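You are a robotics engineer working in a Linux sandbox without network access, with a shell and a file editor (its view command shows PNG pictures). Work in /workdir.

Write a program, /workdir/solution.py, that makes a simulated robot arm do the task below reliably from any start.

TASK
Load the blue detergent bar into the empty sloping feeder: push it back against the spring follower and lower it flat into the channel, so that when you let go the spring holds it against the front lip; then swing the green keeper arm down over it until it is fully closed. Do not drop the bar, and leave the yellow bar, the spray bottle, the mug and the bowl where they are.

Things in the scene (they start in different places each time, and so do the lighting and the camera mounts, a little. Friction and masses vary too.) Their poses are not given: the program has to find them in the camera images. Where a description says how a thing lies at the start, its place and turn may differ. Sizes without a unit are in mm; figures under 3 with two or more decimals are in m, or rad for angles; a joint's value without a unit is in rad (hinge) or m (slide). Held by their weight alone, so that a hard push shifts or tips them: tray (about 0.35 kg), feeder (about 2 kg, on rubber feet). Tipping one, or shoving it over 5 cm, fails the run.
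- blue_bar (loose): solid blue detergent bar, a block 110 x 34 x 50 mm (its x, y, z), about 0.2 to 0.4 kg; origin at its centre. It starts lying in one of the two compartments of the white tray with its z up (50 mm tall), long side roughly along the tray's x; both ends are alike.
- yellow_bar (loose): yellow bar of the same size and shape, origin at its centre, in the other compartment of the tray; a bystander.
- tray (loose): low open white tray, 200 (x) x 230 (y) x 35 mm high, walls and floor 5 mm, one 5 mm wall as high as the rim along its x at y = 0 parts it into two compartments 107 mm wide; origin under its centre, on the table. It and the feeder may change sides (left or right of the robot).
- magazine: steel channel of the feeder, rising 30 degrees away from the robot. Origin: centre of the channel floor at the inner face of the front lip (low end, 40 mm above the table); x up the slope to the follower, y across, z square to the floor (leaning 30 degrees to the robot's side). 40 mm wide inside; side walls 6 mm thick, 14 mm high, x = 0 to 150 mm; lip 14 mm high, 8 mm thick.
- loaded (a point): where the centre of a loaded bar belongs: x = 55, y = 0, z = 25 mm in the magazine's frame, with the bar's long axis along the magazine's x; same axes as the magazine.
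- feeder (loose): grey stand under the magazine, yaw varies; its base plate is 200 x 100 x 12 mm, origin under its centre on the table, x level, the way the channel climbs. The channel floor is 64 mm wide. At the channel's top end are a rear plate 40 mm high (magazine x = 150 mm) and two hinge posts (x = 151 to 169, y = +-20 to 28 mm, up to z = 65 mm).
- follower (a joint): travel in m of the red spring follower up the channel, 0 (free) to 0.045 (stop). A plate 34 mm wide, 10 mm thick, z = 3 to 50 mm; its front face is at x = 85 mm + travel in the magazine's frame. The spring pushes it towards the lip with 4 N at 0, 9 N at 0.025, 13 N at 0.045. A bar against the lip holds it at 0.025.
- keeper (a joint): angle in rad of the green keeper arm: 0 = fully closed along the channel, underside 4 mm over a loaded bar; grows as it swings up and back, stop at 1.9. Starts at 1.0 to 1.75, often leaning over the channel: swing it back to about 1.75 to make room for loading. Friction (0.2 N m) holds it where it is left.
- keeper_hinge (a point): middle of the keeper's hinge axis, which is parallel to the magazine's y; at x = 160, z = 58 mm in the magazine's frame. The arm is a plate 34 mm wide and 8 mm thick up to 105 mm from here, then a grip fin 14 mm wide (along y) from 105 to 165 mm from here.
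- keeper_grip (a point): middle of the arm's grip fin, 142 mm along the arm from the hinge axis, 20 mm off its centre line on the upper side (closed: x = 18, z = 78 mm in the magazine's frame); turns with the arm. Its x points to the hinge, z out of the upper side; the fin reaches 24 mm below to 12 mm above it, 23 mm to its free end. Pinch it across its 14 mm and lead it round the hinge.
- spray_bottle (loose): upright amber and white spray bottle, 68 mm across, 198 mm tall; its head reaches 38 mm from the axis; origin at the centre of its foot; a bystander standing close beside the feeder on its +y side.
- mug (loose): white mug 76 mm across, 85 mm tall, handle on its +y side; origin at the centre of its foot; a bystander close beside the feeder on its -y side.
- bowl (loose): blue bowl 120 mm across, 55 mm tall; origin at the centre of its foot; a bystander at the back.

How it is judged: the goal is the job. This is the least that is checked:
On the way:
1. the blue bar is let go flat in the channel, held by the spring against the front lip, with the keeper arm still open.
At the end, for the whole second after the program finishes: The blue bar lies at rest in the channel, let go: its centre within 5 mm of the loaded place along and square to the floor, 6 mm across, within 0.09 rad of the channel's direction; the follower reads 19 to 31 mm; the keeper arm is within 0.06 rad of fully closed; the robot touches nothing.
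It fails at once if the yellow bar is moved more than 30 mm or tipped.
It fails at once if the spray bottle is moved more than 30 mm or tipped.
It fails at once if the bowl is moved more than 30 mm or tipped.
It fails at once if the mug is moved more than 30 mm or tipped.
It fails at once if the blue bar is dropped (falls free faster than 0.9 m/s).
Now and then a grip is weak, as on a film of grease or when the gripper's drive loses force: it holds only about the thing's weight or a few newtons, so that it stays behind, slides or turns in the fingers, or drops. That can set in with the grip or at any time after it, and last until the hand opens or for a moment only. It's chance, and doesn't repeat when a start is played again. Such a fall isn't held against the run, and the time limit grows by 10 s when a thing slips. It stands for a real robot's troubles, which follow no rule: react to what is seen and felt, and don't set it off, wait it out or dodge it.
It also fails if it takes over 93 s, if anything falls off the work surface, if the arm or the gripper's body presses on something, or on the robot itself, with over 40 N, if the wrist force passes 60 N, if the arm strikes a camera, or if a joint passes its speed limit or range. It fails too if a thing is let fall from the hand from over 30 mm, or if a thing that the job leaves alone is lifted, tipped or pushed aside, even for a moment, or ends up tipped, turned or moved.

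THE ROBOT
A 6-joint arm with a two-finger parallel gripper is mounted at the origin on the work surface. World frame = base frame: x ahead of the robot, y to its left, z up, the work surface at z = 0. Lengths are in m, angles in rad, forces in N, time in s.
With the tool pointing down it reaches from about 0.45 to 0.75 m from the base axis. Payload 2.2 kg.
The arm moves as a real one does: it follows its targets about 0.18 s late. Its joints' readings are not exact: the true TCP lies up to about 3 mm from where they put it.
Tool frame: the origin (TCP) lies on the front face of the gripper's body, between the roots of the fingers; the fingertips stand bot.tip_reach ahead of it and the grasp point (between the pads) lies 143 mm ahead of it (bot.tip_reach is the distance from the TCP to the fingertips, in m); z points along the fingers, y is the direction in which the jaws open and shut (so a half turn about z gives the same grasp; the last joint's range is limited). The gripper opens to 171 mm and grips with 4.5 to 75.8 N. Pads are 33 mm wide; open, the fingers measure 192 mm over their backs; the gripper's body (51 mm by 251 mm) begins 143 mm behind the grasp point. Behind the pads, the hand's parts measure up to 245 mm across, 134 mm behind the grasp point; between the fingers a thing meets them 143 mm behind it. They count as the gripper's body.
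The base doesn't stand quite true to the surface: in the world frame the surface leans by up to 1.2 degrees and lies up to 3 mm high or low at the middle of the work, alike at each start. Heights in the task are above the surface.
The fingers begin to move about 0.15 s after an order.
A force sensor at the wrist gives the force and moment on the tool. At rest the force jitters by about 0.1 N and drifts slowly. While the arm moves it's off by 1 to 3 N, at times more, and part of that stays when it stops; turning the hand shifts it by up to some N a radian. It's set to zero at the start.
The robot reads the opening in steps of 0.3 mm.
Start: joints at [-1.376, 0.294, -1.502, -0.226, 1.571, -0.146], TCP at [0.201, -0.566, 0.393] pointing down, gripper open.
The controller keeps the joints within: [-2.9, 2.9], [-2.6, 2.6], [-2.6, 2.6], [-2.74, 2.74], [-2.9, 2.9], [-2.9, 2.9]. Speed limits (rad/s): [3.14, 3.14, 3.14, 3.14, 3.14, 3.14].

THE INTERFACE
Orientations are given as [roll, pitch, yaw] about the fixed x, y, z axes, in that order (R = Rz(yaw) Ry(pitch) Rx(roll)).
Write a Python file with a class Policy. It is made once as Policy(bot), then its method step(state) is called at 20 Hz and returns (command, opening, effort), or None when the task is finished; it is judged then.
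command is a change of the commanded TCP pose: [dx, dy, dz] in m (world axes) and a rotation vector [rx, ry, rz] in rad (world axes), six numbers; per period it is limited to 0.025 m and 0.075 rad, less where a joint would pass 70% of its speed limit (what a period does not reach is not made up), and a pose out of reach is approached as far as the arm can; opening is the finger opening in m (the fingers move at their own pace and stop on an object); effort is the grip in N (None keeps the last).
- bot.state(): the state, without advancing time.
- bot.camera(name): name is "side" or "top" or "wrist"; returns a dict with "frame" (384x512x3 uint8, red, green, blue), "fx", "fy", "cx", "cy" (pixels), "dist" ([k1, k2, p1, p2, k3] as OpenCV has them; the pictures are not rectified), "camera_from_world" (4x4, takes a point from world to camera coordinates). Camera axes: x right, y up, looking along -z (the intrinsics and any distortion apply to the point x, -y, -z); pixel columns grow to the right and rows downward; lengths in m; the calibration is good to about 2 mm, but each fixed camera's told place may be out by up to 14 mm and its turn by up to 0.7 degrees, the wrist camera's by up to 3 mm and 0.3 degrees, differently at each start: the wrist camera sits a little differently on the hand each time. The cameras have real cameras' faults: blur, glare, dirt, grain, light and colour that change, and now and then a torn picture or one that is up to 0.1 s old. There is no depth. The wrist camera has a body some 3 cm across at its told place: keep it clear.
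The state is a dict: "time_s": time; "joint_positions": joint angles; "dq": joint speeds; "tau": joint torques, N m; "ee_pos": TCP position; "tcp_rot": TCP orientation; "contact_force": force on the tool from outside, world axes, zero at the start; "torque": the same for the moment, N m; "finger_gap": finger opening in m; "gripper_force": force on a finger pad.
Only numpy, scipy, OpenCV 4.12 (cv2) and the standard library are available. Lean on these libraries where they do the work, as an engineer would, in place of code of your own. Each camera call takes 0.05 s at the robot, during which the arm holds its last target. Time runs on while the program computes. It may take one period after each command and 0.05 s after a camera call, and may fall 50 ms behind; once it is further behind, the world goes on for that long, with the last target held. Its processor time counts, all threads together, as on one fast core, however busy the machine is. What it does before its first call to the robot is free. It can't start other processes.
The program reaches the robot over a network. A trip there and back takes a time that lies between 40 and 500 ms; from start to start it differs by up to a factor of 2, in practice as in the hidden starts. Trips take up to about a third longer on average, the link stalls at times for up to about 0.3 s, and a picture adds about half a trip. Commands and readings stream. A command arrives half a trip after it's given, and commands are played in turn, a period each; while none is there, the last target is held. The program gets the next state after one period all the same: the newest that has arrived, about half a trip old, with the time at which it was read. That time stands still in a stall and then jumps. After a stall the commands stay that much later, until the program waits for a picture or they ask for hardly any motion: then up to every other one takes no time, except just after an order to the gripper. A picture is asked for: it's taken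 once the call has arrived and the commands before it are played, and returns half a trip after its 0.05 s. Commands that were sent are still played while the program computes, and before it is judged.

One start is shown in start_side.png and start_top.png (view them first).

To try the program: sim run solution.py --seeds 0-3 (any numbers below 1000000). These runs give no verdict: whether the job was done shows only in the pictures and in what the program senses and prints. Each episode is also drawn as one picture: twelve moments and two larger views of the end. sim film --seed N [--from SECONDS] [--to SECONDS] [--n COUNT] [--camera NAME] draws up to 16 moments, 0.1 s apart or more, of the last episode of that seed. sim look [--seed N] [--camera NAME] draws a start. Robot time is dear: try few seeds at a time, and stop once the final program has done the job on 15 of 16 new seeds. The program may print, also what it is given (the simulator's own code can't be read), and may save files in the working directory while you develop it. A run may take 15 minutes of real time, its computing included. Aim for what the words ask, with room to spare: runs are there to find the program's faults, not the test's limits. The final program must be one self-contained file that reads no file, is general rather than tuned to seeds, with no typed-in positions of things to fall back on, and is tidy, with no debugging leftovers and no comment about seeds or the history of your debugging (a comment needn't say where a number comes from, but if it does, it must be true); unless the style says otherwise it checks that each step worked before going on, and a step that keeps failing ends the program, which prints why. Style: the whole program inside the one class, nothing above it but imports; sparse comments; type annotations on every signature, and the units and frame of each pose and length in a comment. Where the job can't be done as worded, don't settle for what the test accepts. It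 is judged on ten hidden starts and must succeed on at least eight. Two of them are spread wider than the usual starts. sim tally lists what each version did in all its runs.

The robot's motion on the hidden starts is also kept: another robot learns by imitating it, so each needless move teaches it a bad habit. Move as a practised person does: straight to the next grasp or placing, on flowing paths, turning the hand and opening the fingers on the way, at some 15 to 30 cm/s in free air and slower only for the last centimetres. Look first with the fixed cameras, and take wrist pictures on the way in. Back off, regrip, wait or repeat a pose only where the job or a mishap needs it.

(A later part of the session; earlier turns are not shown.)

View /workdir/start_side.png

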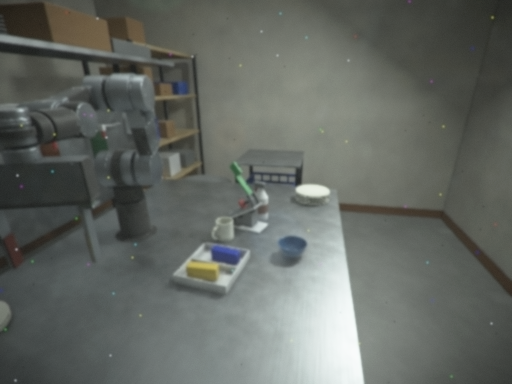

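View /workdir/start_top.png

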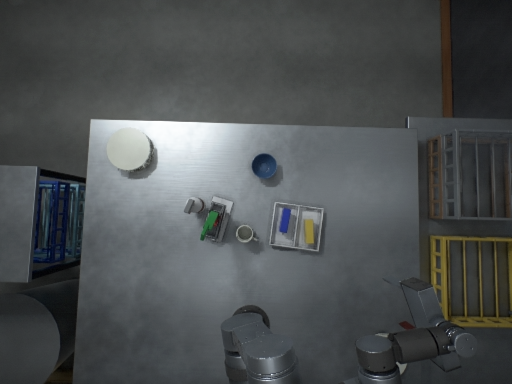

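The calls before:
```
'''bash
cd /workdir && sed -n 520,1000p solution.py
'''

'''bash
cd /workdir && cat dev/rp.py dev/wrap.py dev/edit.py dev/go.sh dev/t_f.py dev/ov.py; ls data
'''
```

```text
            gap = self.state["finger_gap"]
            if gap > start - 0.008:
                free = (free + self.force()) / 2
            stopped = self.state["time_s"] > seen + 0.02 and gap < start - 0.004 and last - gap < 0.0005
            if stopped or (self.state["gripper_force"] > 0.9 * effort and last - gap < 0.002):
                break
            last = gap
        return free

    def release(self, opening: float) -> Motion:
        self.opening = opening
        clear = min(self.state["finger_gap"] + 0.004, opening - 0.002)
        for _ in range(40):
            if self.state["finger_gap"] > clear:
                return
            yield np.zeros(6)
        raise self.Failure("the fingers would not open")

    def hand(self) -> np.ndarray:
        """The hand's pose as the joints report it."""
        turn = Rotation.from_euler("xyz", self.state["tcp_rot"]).as_rotvec()
        return self.pose(self.state["ee_pos"], turn) @ self.pose((0, 0, self.GRASP_DEPTH))

    def force(self) -> np.ndarray:
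        return np.array(self.state["contact_force"])

    # ---------------------------------------------------------------- looking

    def survey(self) -> None:
        """Finds the feeder and the bar roughly with the fixed cameras and calibrates the wrist camera."""
        for _ in range(3):
            views = [self.picture("top"), self.picture("side")]
            if self.spot_feeder(views) and self.spot_bar(views[0]):
                break
        else:
            raise self.Failure("the fixed cameras do not show the feeder and the blue bar")
        if not any(self.calibrate(self.picture("wrist")) for _ in range(3)):
            print("The pads are not clear in the wrist picture; using the camera's told place.")

    def spot_feeder(self, views: list[dict]) -> bool:
        grid = np.stack(np.meshgrid(np.arange(0.3, 0.85, 0.012), np.arange(-0.5, 0.5, 0.012), (0.22, 0.25, 0.28)), -1)
        grid = grid.reshape(-1, 3)
        green = [map_coordinates(cv2.GaussianBlur(view["tint"][..., self.GREEN], (0, 0), 3),
                                 self.project(view, grid).T[::-1], order=1) for view in views]
        x, y, _ = grid[np.prod(green, axis=0).argmax()]
        feeder = self.on_table(np.array([x - 0.05, y, 0, 0, 0, 0, 1.4, 0]))
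        steps = np.arange(-2, 3)
        feeder, _ = self.match_feeder(views, feeder, np.arange(-3, 4) * 0.2, feeder[6] + 0.2 * steps, 18)
        feeder, _ = self.match_feeder(views, feeder, 0.07 * steps, feeder[6] + 0.07 * steps, 8)
        feeder, _ = self.match_feeder(views[:1], feeder, (0,), (feeder[6],), 8)
        feeder = self.scan_yaw(views[0], feeder, [], 0.3)
        self.feeder, score = self.match_feeder(views, feeder, (0,), feeder[6] + 0.03 * steps, 8)
        return score > 0.5

    def spot_bar(self, view: dict) -> bool:
        """Takes the bar's place and heading from the largest patch of its blue on the table."""
        blue = view["tint"][..., self.BLUE]
        rows, columns = np.nonzero(blue > 0.05)
        points = self.on_plane(view, np.c_[columns, rows], 0.04)
        inside = (abs(points[:, 0] - 0.55) < 0.32) & (abs(points[:, 1]) < 0.55)
        strength = blue[rows, columns] * inside
        if np.sum(strength > 0.07) < 30:
            return False
        strong = strength > 0.5 * np.sort(strength)[-25]
        mask = np.zeros(blue.shape, np.uint8)
        mask[rows[strong], columns[strong]] = 1
        labels = cv2.connectedComponents(mask)[1][rows, columns]
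        patch = points[strong & (labels == np.bincount(labels[strong], strength[strong]).argmax()), :2]
        if len(patch) < 30:
            return False
        axis = np.linalg.eigh(np.cov(patch.T))[1][:, 1]
        centre = patch.mean(0)
        axis *= np.sign(axis @ centre)
        self.bar = self.pose((*centre, 0.03), (0, 0, np.arctan2(axis[1], axis[0])))
        raised = self.on_plane(view, self.project(view, np.array([(*centre, 0.04)])), 0.1)[0]
        x, y, _, _ = np.linalg.inv(self.stand(self.feeder)) @ (*raised, 1)
        if -0.04 < x < 0.1 and abs(y) < 0.025:
            self.bar = self.magazine() @ self.nose_at(0.08, 0, 0.18)
        return True

    def calibrate(self, view: dict) -> bool:
        """Finds where the wrist camera really sits from the dark outlines of the open pads."""
        y = self.state["finger_gap"] / 2 + 0.00125
        lines = [((x, side * y, 0.011), (1, 0, 0), (0, 0, -1)) for x in np.linspace(-0.012, 0.012, 10) for side in (-1, 1)]
        lines += [((-0.0153, side * y, z), (0, 0, 1), (1, 0, 0)) for z in np.linspace(-0.058, 0.004, 14) for side in (-1, 1)]
        points, along, inward = np.array(lines).transpose(1, 0, 2)  # m, hand frame
        local = dict(view, from_world=view["from_world"] @ view["hand"])
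        error = np.zeros(3)
        for reach in (4, 2, 2):
            uv = self.project(local, points - error)
            normal = self.unit((self.project(local, points - error + 1e-3 * along) - uv)[:, ::-1] * (1, -1))
            normal *= np.sign(((self.project(local, points - error + 1e-3 * inward) - uv) * normal).sum(1))[:, None]
            offset, contrast = self.find_edges(view, uv, normal, np.full(len(uv), self.GREY), True, reach)
            result = least_squares(lambda e: (((self.project(local, points - e) - uv) * normal).sum(1) - offset)
                                   * (contrast > 3), error, loss="cauchy", f_scale=0.4, x_scale=1e-3)
            error = result.x
        good = np.mean((abs(result.fun) < 0.6) & (contrast > 3)) > 0.7 and abs(error).max() < 0.006
        if good:
            self.mount_error = error
        return good

    def look_at_bar(self) -> Motion:
        """Measures the loose bar, trying the likeliest way for it to lie first."""
        yield from self.hold(6)
        for _ in range(3):
            view = self.picture("wrist")
            if not self.spot_bar(view):
                continue
            if self.in_channel():
                places = [self.nose_at(x, 0, np.arcsin(0.014 / x)) for x in np.arange(0.052, 0.09, 0.004)]
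                places += [self.nose_at(0.11, z, 0) for z in (0, 0.005, 0.01)]
                place = max(places, key=lambda bar: self.match(view, [self.bar_part(self.magazine() @ bar)], 1)[0])
                lies = [(self.magazine() @ place, (0.007, 0.003, 0.002, 0.01, pitch, 0.04)) for pitch in (0.01, 0.1)]
            else:
                yaw = np.arctan2(self.bar[1, 0], self.bar[0, 0])
                table = self.stand(self.on_table(np.r_[self.bar[:2, 3], 0, 0, 0, yaw, 0, 0]))
                resting = (0.02, 0.02, 0.003, 0.003, 0.003, 0.3)
                lies = [(table @ self.pose((0, 0, 0.03)), (0.02, 0.02, 0.0005, 0.003, 0.003, 0.3))]
                if self.bar_disturbed:  # upright, on its side, or with one end on the tray's rim
                    lies = [(table @ self.pose((0, 0, 0.028)), resting),
                            (table @ self.pose((0, 0, 0.02), (np.pi / 2, 0, 0)), (0.02, 0.003, 0.02, 0.003, 0.3, 0.003))]
                    lies += [(table @ self.pose((0, 0, 0.045), (0, pitch, 0)), (0.02, 0.02, 0.006, 0.1, 0.15, 0.3))
                             for pitch in (-0.3, 0.3)]
            best = 0.65
            for base, sigma in lies:
                bar, support = self.fit_bar(view, base, sigma)
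                if support > best:
                    best, self.bar = support, bar
                if best > 0.85:
                    break
            if best > 0.65:
                return self.resync()
        raise self.Failure("the bar does not lie so that it can be gripped")

    def look_in_hand(self) -> Motion:
        """Measures the channel and the held bar in one picture; False if the bar is not made out."""
        yield from self.hold(6)
        for _ in range(3):
            view = self.picture("wrist")
            bar, support = self.fit_bar(view, view["hand"] @ self.held, (0.007, 0.001, 0, 0, 0, 0.004))
            if support < 0.9:  # it may have sunk or turned between the pads
                guesses = [view["hand"] @ self.pose((0, 0, z), (0, pitch, 0)) @ self.held
                           for z in (0, 0.01) for pitch in np.arange(-1.2, 1.21, 0.15)]
                guess = max(guesses, key=lambda pose: self.match(view, [self.bar_part(pose)], 14)[0])
                fits = [self.fit_bar(view, base, (0.01, 0.001, 0.004, 0.002, 0.08, 0.004)) for base in (bar, guess)]
                bar, support = max([(bar, support + 0.1)] + fits, key=lambda fit: fit[1])
            if self.fit_feeder(view, [self.bar_part(bar)] * int(support > 0.5), close=True) and support > 0.5:
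                break
        if not self.feeder_known:
            raise self.Failure("the wrist camera does not show the channel")
        if support > 0.5:
            self.held = np.linalg.inv(view["hand"]) @ bar
        self.resync()
        return support > 0.5

    def look_at_feeder(self, with_bar: bool = False) -> Motion:
        """Measures the feeder and, if asked, the bar in its channel."""
        yield from self.hold(6)
        found = False
        for _ in range(3):
            view = self.picture("wrist")
            self.feeder[7] = 0.025 * with_bar
            if not self.fit_feeder(view, [self.bar_part(self.loaded())] * with_bar):
                continue
            found = True
            if with_bar:
                bar, support = self.fit_bar(view, self.loaded(), (0.007, 0.003, 0.002, 0.005, 0.02, 0.03))
                self.bar = bar if support > 0.6 else np.eye(4)
            if not with_bar or self.bar_is_loaded():
                break
        if not found:
            raise self.Failure("the wrist camera does not show the feeder")
        self.resync()

    def fit_feeder(self, view: dict, bars: list[Part], close: bool = False) -> bool:
        """Updates the feeder vector, first near its last measured place. `close`: seen from over the follower."""
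        hidden = [(self.PLAIN, corners) for _, corners in bars]
        shown = (self.RED,) if close else (self.RED, self.GREEN)

        def build(x: np.ndarray) -> list[Policy.Part]:
            parts = self.feeder_parts(x)
            return [(self.PLAIN if close and kind == self.GREEN else kind, corners) for kind, corners in parts] + hidden

        for rough in (False, True)[not self.feeder_known:]:
            feeder = self.on_table(self.feeder)
            feeder[7] *= not close
            sigma = np.array([0.003, 0.0015, 0.001, 0.002, 0.002, 0.004, 0.08, 0.003 * (feeder[7] > 0)])
            if close:
                sigma[[2, 4, 6]] = 0
            elif self.feeder_known:
                feeder[6] = self.match_feeder([view], feeder, (0,), np.arange(0, 1.91, 0.06), 1, hidden)[0][6]
            angles = feeder[6] + np.arange(-3, 4) * (0 if close else 0.04 if rough else 0.015)
            matched = self.match_feeder([view], feeder, (0,), np.unique(angles), 28 if rough else 1, hidden, shown)[0]
            feeder[6] = matched[6]
            if rough:
                sigma[[0, 1, 5]] = 0.01, 0.01, 0.03
                feeder = self.fit(view, build, self.on_table(matched), sigma, (5, 3), grey=False)[0]
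                feeder = self.on_table(self.scan_yaw(view, self.on_table(feeder), hidden, 0.21))
            feeder, support = self.fit(view, build, feeder, sigma, (3, 2, 1.5))
            if support[shown[-1]] > 0.65 and support[self.GREY] > 0.5:
                self.feeder, self.feeder_known = feeder, True
                return True
        return False

    def fit_bar(self, view: dict, base: np.ndarray, sigma: Sequence[float]) -> tuple[np.ndarray, float]:
        """The bar's pose near `base`, and the share of its outline that was found."""
        keeper = [(self.PLAIN, corners) for _, corners in self.feeder_parts(self.feeder, coloured_only=True)[1:]]
        keeper = keeper if np.linalg.norm(base[:3, 3] - self.loaded()[:3, 3]) < 0.04 else []
        shift = self.match(view, [self.bar_part(base)] + keeper, 14)[1]
        slopes = (self.project(view, base[:3, 3] + 1e-3 * base[:3, :3].T) - self.project(view, base[:3, 3])).T * 1e3
        free = np.array(sigma[:3]) > 0.006
        base = base @ self.pose(np.linalg.lstsq(slopes * free, shift, rcond=None)[0])
        x, support = self.fit(view, lambda x: [self.bar_part(base @ self.pose(x[:3], x[3:]))] + keeper,
                              np.zeros(6), sigma, (4, 2.5, 2) if max(sigma[3:]) > 0.05 else (2.5, 2))
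        return base @ self.pose(x[:3], x[3:]), support[self.BLUE]

    # ---------------------------------------------------------------- fitting models to pictures

    def picture(self, name: str) -> dict:
        """A white-balanced view; its camera frame has x right, y down and z ahead."""
        shot = self.bot.camera(name)
        image = shot["frame"].astype(np.float32)
        grey = np.maximum(np.median(image[100:280:3, 130:380:3], axis=(0, 1)), 1)
        r, g, b = cv2.split(image * (grey.mean() / grey))
        excess = np.dstack([g - np.maximum(r, b), r - np.maximum(g, b), np.minimum(b - r, b + r - 2 * g)])
        light = cv2.GaussianBlur(np.maximum(np.maximum(r, g), b), (0, 0), 0.8)[..., None] + 25
        camera = np.linalg.inv(shot["camera_from_world"])
        view = {"focal": np.array([shot["fx"], shot["fy"]]), "centre": np.array([shot["cx"], shot["cy"]]),
                "tint": np.clip(cv2.GaussianBlur(excess, (0, 0), 0.8) / light, 0, 0.3),
                "channels": (g - (r + b) / 2, r - (g + b) / 2, b - (r + g) / 2, (r + g + b) / 3), "hiding": []}
        if name == "wrist":
            hand = view["hand"] = camera @ np.linalg.inv(self.pose(*self.MOUNT))
            camera[:3, 3] += hand[:3, :3] @ self.mount_error
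            y = self.state["finger_gap"] * 500
            view["hiding"] = [self.box(self.PLAIN, hand, low, high) for low, high in (
                ((-18, y, -143), (18, y + 13, 12)), ((-18, -y - 13, -143), (18, -y, 12)), ((-26, -125, -200), (26, 125, -139)))]
        view["from_world"] = np.diag((1, -1, -1, 1)) @ np.linalg.inv(camera)
        return view

    def match_feeder(self, views: list[dict], feeder: np.ndarray, yaws: Sequence[float], angles: Sequence[float],
                     reach: int, others: Sequence[Part] = (), shown: Sequence[int] = (0, 1)) -> tuple[np.ndarray, float]:
        """Tries yaw changes and keeper angles, sliding the green and red parts up to `reach` pixels."""
        trials = []
        for yaw, angle in itertools.product(yaws, angles):
            trial = self.turned(feeder, yaw)
            trial[6] = angle
            parts = [part for part in self.feeder_parts(trial, coloured_only=True) if part[0] in shown]
            scores, shifts = zip(*(self.match(view, [parts[0], *others, *parts[1:]], reach) for view in views))
            trials.append((np.prod(np.maximum(scores, 1e-3)) ** (1 / len(views)), trial, parts, shifts))
        score, feeder, parts, shifts = max(trials, key=lambda trial: trial[0])
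        middle = np.mean([corners for _, corners in parts], axis=(0, 1))
        slopes = [(self.project(view, middle + 1e-3 * np.eye(3)[:2]) - self.project(view, middle)).T * 1e3 for view in views]
        feeder[:2] += np.linalg.lstsq(np.vstack(slopes), np.hstack(shifts), rcond=None)[0]
        return feeder, score

    def match(self, view: dict, parts: list[Part], reach: int) -> tuple[float, np.ndarray]:
        """Best correlation of the parts, drawn in turn, with the picture's tints, and its shift in pixels."""
        kinds, corners = map(np.array, zip(*parts, *view["hiding"]))
        faces = corners[:, self.FACES]
        middles, eye = faces.mean(2), np.linalg.inv(view["from_world"])[:3, 3]
        facing = (self.unit(middles - corners.mean(1, keepdims=True)) * self.unit(eye - middles)).sum(-1)
        uv = self.project(view, faces)
        coloured = uv[kinds < self.GREY].reshape(-1, 2)
        low = np.clip(coloured.min(0), 0, 360).astype(int) - 5
        size = np.clip(coloured.max(0) - low, 1, 300).astype(int) + 6
        drawing = np.zeros((size[1], size[0], 3), np.uint8)
        for part, face in zip(*np.nonzero(facing > 0)):
            colour = (255.0 * min(facing[part, face] / 0.45, 1) * (np.arange(3) == kinds[part])).tolist()
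            cv2.fillConvexPoly(drawing, ((uv[part, face] - low) * 16).astype(np.int32), colour, cv2.LINE_8, 4)
        template = drawing - drawing.mean((0, 1), dtype=np.float32)
        window = cv2.warpAffine(view["tint"], np.c_[np.eye(2), reach - low], tuple(size + 2 * reach))
        scores = cv2.matchTemplate(window, template / (np.linalg.norm(template) + 1), cv2.TM_CCORR)
        _, score, _, place = cv2.minMaxLoc(scores)
        return score, np.array(place) - reach

    def scan_yaw(self, view: dict, feeder: np.ndarray, others: list[Part], reach: float) -> np.ndarray:
        """Turns the feeder to where the edges of its steel parts stand out most."""
        part, a, b, share, normal, kind = self.visible_edges(view, self.feeder_parts(feeder) + others)
        part, a, b, share, normal = (item[kind == self.GREY] for item in (part, a, b, share, normal))

        def contrast(trial: np.ndarray) -> float:
            corners = np.array([corners for _, corners in self.feeder_parts(trial)])
            uv = self.project(view, corners[part, a] * (1 - share) + corners[part, b] * share)
            inner, outer = (map_coordinates(view["channels"][self.GREY], (uv + d * normal).T[::-1], order=1)
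                            for d in (-0.7, 0.7))
            return np.sqrt(abs(inner - outer)).sum()

        return max((self.turned(feeder, yaw) for yaw in np.linspace(-reach, reach, 43)), key=contrast)

    def fit(self, view: dict, build: Callable[[np.ndarray], list[Part]], prior: np.ndarray, sigma: Sequence[float],
            reaches: Sequence[float], grey: bool = True) -> tuple[np.ndarray, np.ndarray]:
        """Pulls a model's edges onto the picture's; also returns the share found for each kind of part."""
        basis = np.diag(sigma)[np.flatnonzero(sigma)]
        z, support = np.zeros(len(basis)), np.zeros(4)
        for reach in reaches:
            part, a, b, share, normal, kind = self.visible_edges(view, build(prior + z @ basis))
            if len(kind) < 10:
                return prior, np.zeros(4)

            def pixels(z: np.ndarray) -> np.ndarray:
                corners = np.array([corners for _, corners in build(prior + z @ basis)])
                return self.project(view, corners[part, a] * (1 - share) + corners[part, b] * share)

            uv = pixels(z)
            offset, contrast = self.find_edges(view, uv, normal, kind, kind != self.GREY, reach)
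            weight = np.zeros(len(kind))
            for k in np.unique(kind[(kind != self.GREY) | grey]):
                weight[kind == k] = np.minimum(contrast[kind == k] / max(0.6 * np.median(contrast[kind == k]), 5), 1)
            slopes = np.array([((pixels(z + 0.01 * d) - uv) * normal).sum(1) * 100 for d in np.eye(len(z))]).T
            goal, scale = offset + slopes @ z, reach / 3.5

            def residuals(z: np.ndarray) -> np.ndarray:
                miss = (slopes @ z - goal) / scale
                return np.r_[1.3 * weight * np.sign(miss) * np.sqrt(np.log1p(miss ** 2)), z]

            z = least_squares(residuals, z, method="lm", ftol=1e-4).x
            found = (abs(slopes @ z - goal) < 1) & (weight > 0.4)
            support = np.bincount(kind, found, 4) / np.maximum(np.bincount(kind, minlength=4), 1)
        return prior + z @ basis, support

    def visible_edges(self, view: dict, parts: list[Part]) -> tuple[np.ndarray, ...]:
        """Points on visible edges: part, its two corners, share of the way, outward image normal, kind."""
        kinds, corners = map(np.array, zip(*parts, *view["hiding"]))
        part, edge = np.nonzero(np.repeat(kinds[:, None] != self.PLAIN, 12, axis=1))
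        a, b = self.EDGES[edge].T
        line = self.project(view, corners[part, b]) - self.project(view, corners[part, a])
        counts = np.clip(np.linalg.norm(line, axis=1) // 3.5, 0, 25).astype(int)
        share = np.concatenate([(np.arange(n) + 1) / (n + 1) for n in counts])[:, None]
        part, a, b, line = (np.repeat(item, counts, axis=0) for item in (part, a, b, line))
        points = corners[part, a] * (1 - share) + corners[part, b] * share
        uv, normal, kind = self.project(view, points), self.unit(line[:, ::-1] * (1, -1)), kinds[part]
        depth = points @ view["from_world"][2, :3] + view["from_world"][2, 3]
        shown = (self.cast(view, kinds, corners, uv)[1] > depth - 0.001) & np.all((uv > 5) & (uv < (506, 378)), axis=1)
        sides = [self.cast(view, kinds, corners, uv + d * normal) for d in (-1.2, 1.2)]
        inner, outer = ((seen == kind) * vivid for seen, _, vivid in sides)
        shown &= np.where(kind == self.GREY, np.minimum(sides[0][0], sides[1][0]) >= self.GREY, inner != outer)
        normal[outer > inner] *= -1
        return tuple(item[shown] for item in (part, a, b, share, normal, kind))

    def cast(self, view: dict, kinds: np.ndarray, corners: np.ndarray, uv: np.ndarray) -> tuple[np.ndarray, ...]:
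        """Kind, depth (m) and vividness (0 to 2; faces pale at grazing angles) of the nearest box at each pixel."""
        origin, rays = self.rays(view, uv)
        to_cube = np.linalg.inv((corners[:, (4, 2, 1)] - corners[:, :1]).transpose(0, 2, 1))
        start, heading = to_cube @ (origin - corners[:, 0])[..., None], to_cube @ rays.T + 1e-12
        low, high = (0.002 - start) / heading, (0.998 - start) / heading
        crossings = np.minimum(low, high)
        enter = crossings.max(1)
        enter[(enter > np.maximum(low, high).min(1)) | (enter < 0)] = np.inf
        box, depth = enter.argmin(0), enter.min(0)
        face = self.unit(to_cube[box, crossings[box, :, np.arange(len(uv))].argmax(1)])
        vivid = np.digitize(abs((face * self.unit(rays)).sum(1)), (0.17, 0.42))
        return np.where(np.isfinite(depth), kinds[box], self.PLAIN), depth, vivid

    @staticmethod
    def find_edges(view: dict, uv: np.ndarray, normal: np.ndarray, kind: np.ndarray, signed: Any,
                   reach: float) -> tuple[np.ndarray, np.ndarray]:
        """Offset (pixels along the normal) and contrast of the edge near each point; signed ones must fall."""
        steps = np.arange(-reach - 1, reach + 1.01, 0.5)
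        tangent = normal[:, None, None, ::-1] * (1, -1)
        grid = uv[:, None, None] + steps[:, None, None] * normal[:, None, None] + np.arange(-1, 2)[:, None] * tangent
        profile = np.zeros(grid.shape[:2])
        for k in np.unique(kind):
            profile[kind == k] = map_coordinates(view["channels"][k], grid[kind == k].T[::-1], order=1).mean(0).T
        fall = profile[:, :-3] - profile[:, 3:]
        fall = np.where(np.reshape(signed, (-1, 1)), fall, abs(fall))
        steps = (steps[:-3] + steps[3:])[1:-1] / 2
        left, middle, right = fall[:, :-2], fall[:, 1:-1], fall[:, 2:]
        peaks = np.maximum(middle, 0) * (middle >= left) * (middle > right)
        best = np.arange(len(uv)), np.argmax(peaks * np.exp(-0.5 * (steps / reach) ** 2), axis=1)
        bend = np.minimum(left[best] - 2 * middle[best] + right[best], -1e-6)
        return steps[best[1]] + 0.25 * np.clip((left[best] - right[best]) / bend, -1, 1), peaks[best]

    @staticmethod
    def project(view: dict, points: np.ndarray) -> np.ndarray:
        local = points @ view["from_world"][:3, :3].T + view["from_world"][:3, 3]
        return local[..., :2] / np.maximum(local[..., 2:], 0.01) * view["focal"] + view["centre"]

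    @staticmethod
    def rays(view: dict, uv: np.ndarray) -> tuple[np.ndarray, np.ndarray]:
        """The camera's place (m, world) and the world direction through each pixel, at unit depth."""
        camera = np.linalg.inv(view["from_world"])
        return camera[:3, 3], np.c_[(uv - view["centre"]) / view["focal"], np.ones(len(uv))] @ camera[:3, :3].T

    def on_plane(self, view: dict, uv: np.ndarray, height: float) -> np.ndarray:
        origin, rays = self.rays(view, uv)
        return origin + rays * (height - origin[2]) / np.minimum(rays[:, 2:], -1e-3)

    # ---------------------------------------------------------------- geometry

    def feeder_parts(self, feeder: np.ndarray, coloured_only: bool = False) -> list[Part]:
        """Boxes given in mm, in the frames of the magazine, the keeper and the stand."""
        magazine, keeper, front = self.magazine(feeder), self.keeper(feeder, feeder[6]), 85 + 1000 * feeder[7]
        boxes = [(self.RED, magazine, (front, -17, 3), (front + 10, 17, 50)),
                 (self.GREEN, keeper, (-105, -17, -4), (0, 17, 4)),
                 (self.GREEN, keeper, (-165, -7, -4), (-105, 7, 32))]
        if not coloured_only:
            boxes += [(self.GREY, magazine, (0, 20, 0), (150, 26, 14)),
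                      (self.GREY, magazine, (0, -26, 0), (150, -20, 14)),
                      (self.GREY, magazine, (-8, -26, 0), (0, 26, 14)),
                      (self.GREY, self.stand(feeder), (-26, -50, 0), (174, 50, 12)),
                      (self.PLAIN, magazine, (-8, -32, -8), (170, 32, 0)),
                      (self.PLAIN, magazine, (151, 20, 0), (169, 28, 65)),
                      (self.PLAIN, magazine, (151, -28, 0), (169, -20, 65)),
                      (self.PLAIN, magazine, (150, -20, 0), (158, 20, 40))]
        return [self.box(*box) for box in boxes]

    def bar_part(self, bar: np.ndarray) -> Part:
        return self.box(self.BLUE, bar, (-54.7, -16.7, -24.8), (54.7, 16.7, 24.8))

    def box(self, kind: int, frame: np.ndarray, low: Sequence[float], high: Sequence[float]) -> Part:
        """A box between two corners given in mm in `frame`."""
        return kind, np.where(self.CUBE, high, low) / 1000 @ frame[:3, :3].T + frame[:3, 3]

    def stand(self, feeder: np.ndarray) -> np.ndarray:
        """Frame on the table under the lip, x level and the way the channel climbs."""
        return self.pose(feeder[:3], (feeder[3], feeder[4], 0)) @ self.pose(turn=(0, 0, feeder[5]))

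    def magazine(self, feeder: Optional[np.ndarray] = None) -> np.ndarray:
        return self.stand(self.feeder if feeder is None else feeder) @ self.pose((0, 0, 0.04), (0, -np.pi / 6, 0))

    def keeper(self, feeder: np.ndarray, angle: float) -> np.ndarray:
        """Frame at the hinge; the arm lies along its -x."""
        return self.magazine(feeder) @ self.pose((0.16, 0, 0.058), (0, angle, 0))

    def loaded(self) -> np.ndarray:
        return self.magazine() @ self.pose((0.055, 0, 0.025))

    def on_table(self, feeder: np.ndarray) -> np.ndarray:
        """The feeder vector with the table's height and tilt at its place."""
        height, about_x, about_y = self.TABLE
        return np.r_[feeder[:2], height + about_x * feeder[1] - about_y * (feeder[0] - 0.55), about_x, about_y, feeder[5:]]

    @staticmethod
    def turned(feeder: np.ndarray, yaw: float) -> np.ndarray:
        """The feeder vector turned about the upright through its follower."""
        old, new = feeder[5], feeder[5] + yaw
        shift = 0.065 * np.array([np.cos(old) - np.cos(new), np.sin(old) - np.sin(new)])
        return np.r_[feeder[:2] + shift, feeder[2:5], new, feeder[6:]]

    def upright(self, point: Sequence[float], yaw: float, lean: float) -> np.ndarray:
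        """Hand pointing down at `point`, its camera towards `yaw` and its body leaning the other way."""
        return self.pose(point, Rotation.from_euler("xyz", (np.pi, -lean, yaw)).as_rotvec())

    @staticmethod
    def pose(point: Sequence[float] = (0, 0, 0), turn: Sequence[float] = (0, 0, 0)) -> np.ndarray:
        matrix = np.eye(4)
        matrix[:3, :3], matrix[:3, 3] = cv2.Rodrigues(np.array(turn, float))[0], point
        return matrix

    @staticmethod
    def shifted(pose: np.ndarray, offset: Sequence[float]) -> np.ndarray:
        """The pose moved by `offset` (m, world axes)."""
        moved = pose.copy()
        moved[:3, 3] += offset
        return moved

    @staticmethod
    def pitch(pose: np.ndarray) -> float:
        """How far the pose's x axis is turned about its frame's y."""
        return np.arctan2(-pose[2, 0], pose[0, 0])

    @staticmethod
    def unit(vectors: np.ndarray) -> np.ndarray:
        return vectors / np.maximum(np.linalg.norm(vectors, axis=-1, keepdims=True), 1e-9)
```

```text
import sys;sys.path.insert(0,'dev')
from lg import *
import time
class Bot:
    def camera(s,n): return s.q['shot']
    def state(s): return s.q['state']
class P2(Policy):
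    def resync(s): pass
    def fit(s,*a,**k):
        r=super().fit(*a,**k)
        if len(r[0])==8: s.lf=r;s.nf+=1
        return r
    def fit_bar(s,v,b,sg):
        r=super().fit_bar(v,b,sg);D=np.linalg.inv(b)@r[0];s.lb=(s.lb or '')+' ||'+f(D[:3,3]*1e3,5)+' %4.0f %.2f'%(s.pitch(D)*1e3,r[1]);return r
def step(p,q):
    p.bot.q=q;p.state=q['state'];p.bar=q['bar'].copy();p.held=q['held'].copy();p.mount_error=q['me'];p.lf=p.lb=None;p.bar_disturbed=q['state']['time_s']>15;p.nf=0
    n,a,k=q['ctx'];k={x:y for x,y in k.items() if x!='rough'}
    g=getattr(p,n)(*a,**k)
    try:
        while True: next(g)
    except StopIteration as e: return e.value
    except Policy.Failure: return 'FAIL'
if __name__=='__main__':
  for k in sys.argv[1:]:
    L,P=load(int(k));print('--',k);p=None
    for q in P:
        if q['ctx'] is None or q['name']!='wrist': continue
        if p is None: p=P2(Bot());p.feeder=q['feeder'].copy()
        t=time.process_time();ok=step(p,q);t=time.process_time()-t
        o='%4.1f %-6s'%(q['state']['time_s'],q['ctx'][0][-6:])
        if p.lf: x,sup=p.lf;o+=' '.join([f(x[:2]*1e3),f(x[5:7],6,3),f(x[7:]*1e3,4,0),'|',f(sup[[0,1,3]],4,2),'n%d'%p.nf])
        else: o+=' '*10
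        if p.lb: o+=p.lb[:100]
        print(o,ok,'%.2f'%t)

Base=Policy
import pickle,os,time
class Rec:
    def __init__(s,bot,p): s.bot=bot;s.p=p;s.tip_reach=bot.tip_reach
    def camera(s,n):
        c=s.bot.camera(n); p=s.p
        p.pics.append(dict(name=n,shot=c,state=p.state,feeder=p.feeder.copy(),bar=p.bar.copy(),held=p.held.copy(),me=p.mount_error.copy(),i=len(p.log),fits=[],ctx=p.ctx)); return c
    def state(s): return s.bot.state()
class Policy(Base):
    def __init__(s,bot):
        s.log=[];s.pics=[];s.ctx=None;s.np=0;s.k=0
        while True:
            try: s.f=open('data/r%03d.pkl'%s.k,'xb',buffering=0);break
            except FileExistsError: s.k+=1
        print('log',s.k)
        super().__init__(Rec(bot,s))
    def where(s):
        g=s.job;n=[]
        while g is not None and g.gi_frame is not None: n.append('%s:%d'%(g.gi_code.co_name,g.gi_frame.f_lineno));g=g.gi_yieldfrom
        return n
    def fit(s,view,build,*a,**k):
        x,sup=super().fit(view,build,*a,**k); s.pics[-1]['fits'].append((x,sup,build(x),view['from_world'],view['hiding'])); return x,sup
    def fit_feeder(s,*a,**k):
        r=super().fit_feeder(*a,**k);x,sup=s.pics[-1]['fits'][-1][:2];s.pics[-1]['ff']=len(s.pics[-1]['fits'])-1
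        print('%.1f feeder'%s.state['time_s'],(x[:3]*1000).round(1),x[3:8].round(3),sup.round(2),r); return r
    def fit_bar(s,*a,**k):
        r=super().fit_bar(*a,**k);x,sup=s.pics[-1]['fits'][-1][:2]
        print('%.1f    bar'%s.state['time_s'],(r[0][:3,3]*1000).round(1),((np.linalg.inv(a[1])@r[0])[:3,3]*1000).round(1),(x[3:]*1000).round(),round(r[1],2)); return r
    def look_at_feeder(s,*a,**k):
        s.ctx=('look_at_feeder',a,k); return (yield from super().look_at_feeder(*a,**k))
    def look_at_bar(s,*a,**k):
        s.ctx=('look_at_bar',a,k); return (yield from super().look_at_bar(*a,**k))
    def look_in_hand(s,*a,**k):
        s.ctx=('look_in_hand',a,k); print('  held',(s.held[:3,3]*1e3).round(1),'lean %.2f nod %.2f'%(s.pitch(s.held),s.nod)); return (yield from super().look_in_hand(*a,**k))
    def feel_for_floor(s):
        r=yield from super().feel_for_floor(); print('  seat',r,(s.nose()*1e3).round(1)); return r
    def step(s,st):
        np.set_printoptions(suppress=True,linewidth=200)
        try: r=super().step(st)
        except Exception:
            import traceback;traceback.print_exc();r=None
        s.log.append(dict(st,target=s.target.copy(),opening=s.opening,effort=s.effort,where=s.where(),mag=s.magazine(),held=s.held.copy()))
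        s.f.write(pickle.dumps((s.log[-1],s.pics[s.np:])));s.np=len(s.pics)
        if r is None: print('q3 %.2f %.2f'%(min(l['joint_positions'][2] for l in s.log),max(l['joint_positions'][2] for l in s.log)))
        return r
s=open('/workdir/solution.py').read()
def rep(a,b):
    global s
    assert s.count(a)==1,(s.count(a),a)
    s=s.replace(a,b)
def between(a,b,new):
    global s
    i=s.index(a);j=s.index(b,i);s=s[:i]+new+s[j:]
def save(): open('/workdir/solution.py','w').write(s)
cd /workdir; cat solution.py dev/wrap.py $2 > dev/run.py; sim run dev/run.py --seeds $1

Dev=Policy
class Policy(Dev):
    def __init__(s,bot):
        super().__init__(bot); s.mode=s.k%4; s.once=True; print('MODE',s.mode)
    def open_keeper(s):
        yield from super().open_keeper()
        if s.mode==0:
            above = s.reachable(s.bar @ s.plan_grip()[0] @ s.pose((0, 0, -0.08)))
            yield from s.move(s.through(s.way_past_feeder(above), above)); yield from s.look_at_bar()
            s.bar[2,3]-=0.006
            yield from s.stand_bar_up(); yield from s.find_bar()
    def step(s,st):
        w=[x.split(':')[0] for x in s.where()]
        if s.once and 'find_bar' in w: s.once=False
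        if s.once and 'push_in' in w and 'look_in_hand' not in w and s.state:
            x,y,z=s.nose()
            if s.mode==1 or s.mode==2 and x>.11 and z<.016 or s.mode==3 and x>.11 and z<.024: s.effort=4.5
        return super().step(st)
import sys;sys.path.insert(0,'dev')
from lg import *
rows=[]
for k in sys.argv[1:]:
    L,P=load(int(k));p=Policy(None);out=[]
    for q in P:
        if q['name']!='wrist' or q['ctx'] is None: continue
        c=q['shot'];S=2.5;u0,v0,w,h=205,95,130,190
        im=cv2.resize(c['frame'][v0:v0+h,u0:u0+w,::-1],None,fx=S,fy=S,interpolation=cv2.INTER_CUBIC)
        for ft in [q['fits'][i] for i in {q.get('ff',len(q['fits'])-1),len(q['fits'])-1,max(0,q.get('ff',0)-3)} if q['fits']]:
            x,sup,parts,T,hid=ft;v=dict(from_world=T,hiding=hid,focal=np.array([c['fx'],c['fy']]),centre=np.array([c['cx'],c['cy']]))
            part,a,b,sh,n,kind=p.visible_edges(v,parts);C=np.array([c for _,c in parts]);uv=p.project(v,C[part,a]*(1-sh)+C[part,b]*sh)
            for z,kk in zip(((uv-[u0-.5,v0-.5])*S*4).astype(int),kind): cv2.circle(im,tuple(z.tolist()),4,(255,0,255) if kk==3 else (0,255,255),-1,8,2)
        cv2.putText(im,'%s %.1f'%(k,q['state']['time_s']),(3,15),0,.5,(0,0,255));out.append(im)
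    out+=[out[0]*0]*(-len(out)%6); rows+=[np.hstack(out[i:i+6]) for i in range(0,len(out),6)]
cv2.imwrite('pics/a.png',np.vstack(rows))
p0_0.pkl
p0_1.pkl
p0_10.pkl
p0_11.pkl
p0_2.pkl
p0_3.pkl
p0_4.pkl
p0_5.pkl
p0_6.pkl
p0_7.pkl
p0_8.pkl
p0_9.pkl
p1_0.pkl
r000.pkl
r001.pkl
r002.pkl
r003.pkl
r004.pkl
r005.pkl
r006.pkl
r007.pkl
r008.pkl
r009.pkl
r010.pkl
r011.pkl
r012.pkl
r013.pkl
r014.pkl
r015.pkl
r016.pkl
r017.pkl
r018.pkl
r019.pkl
r020.pkl
r021.pkl
r022.pkl
```

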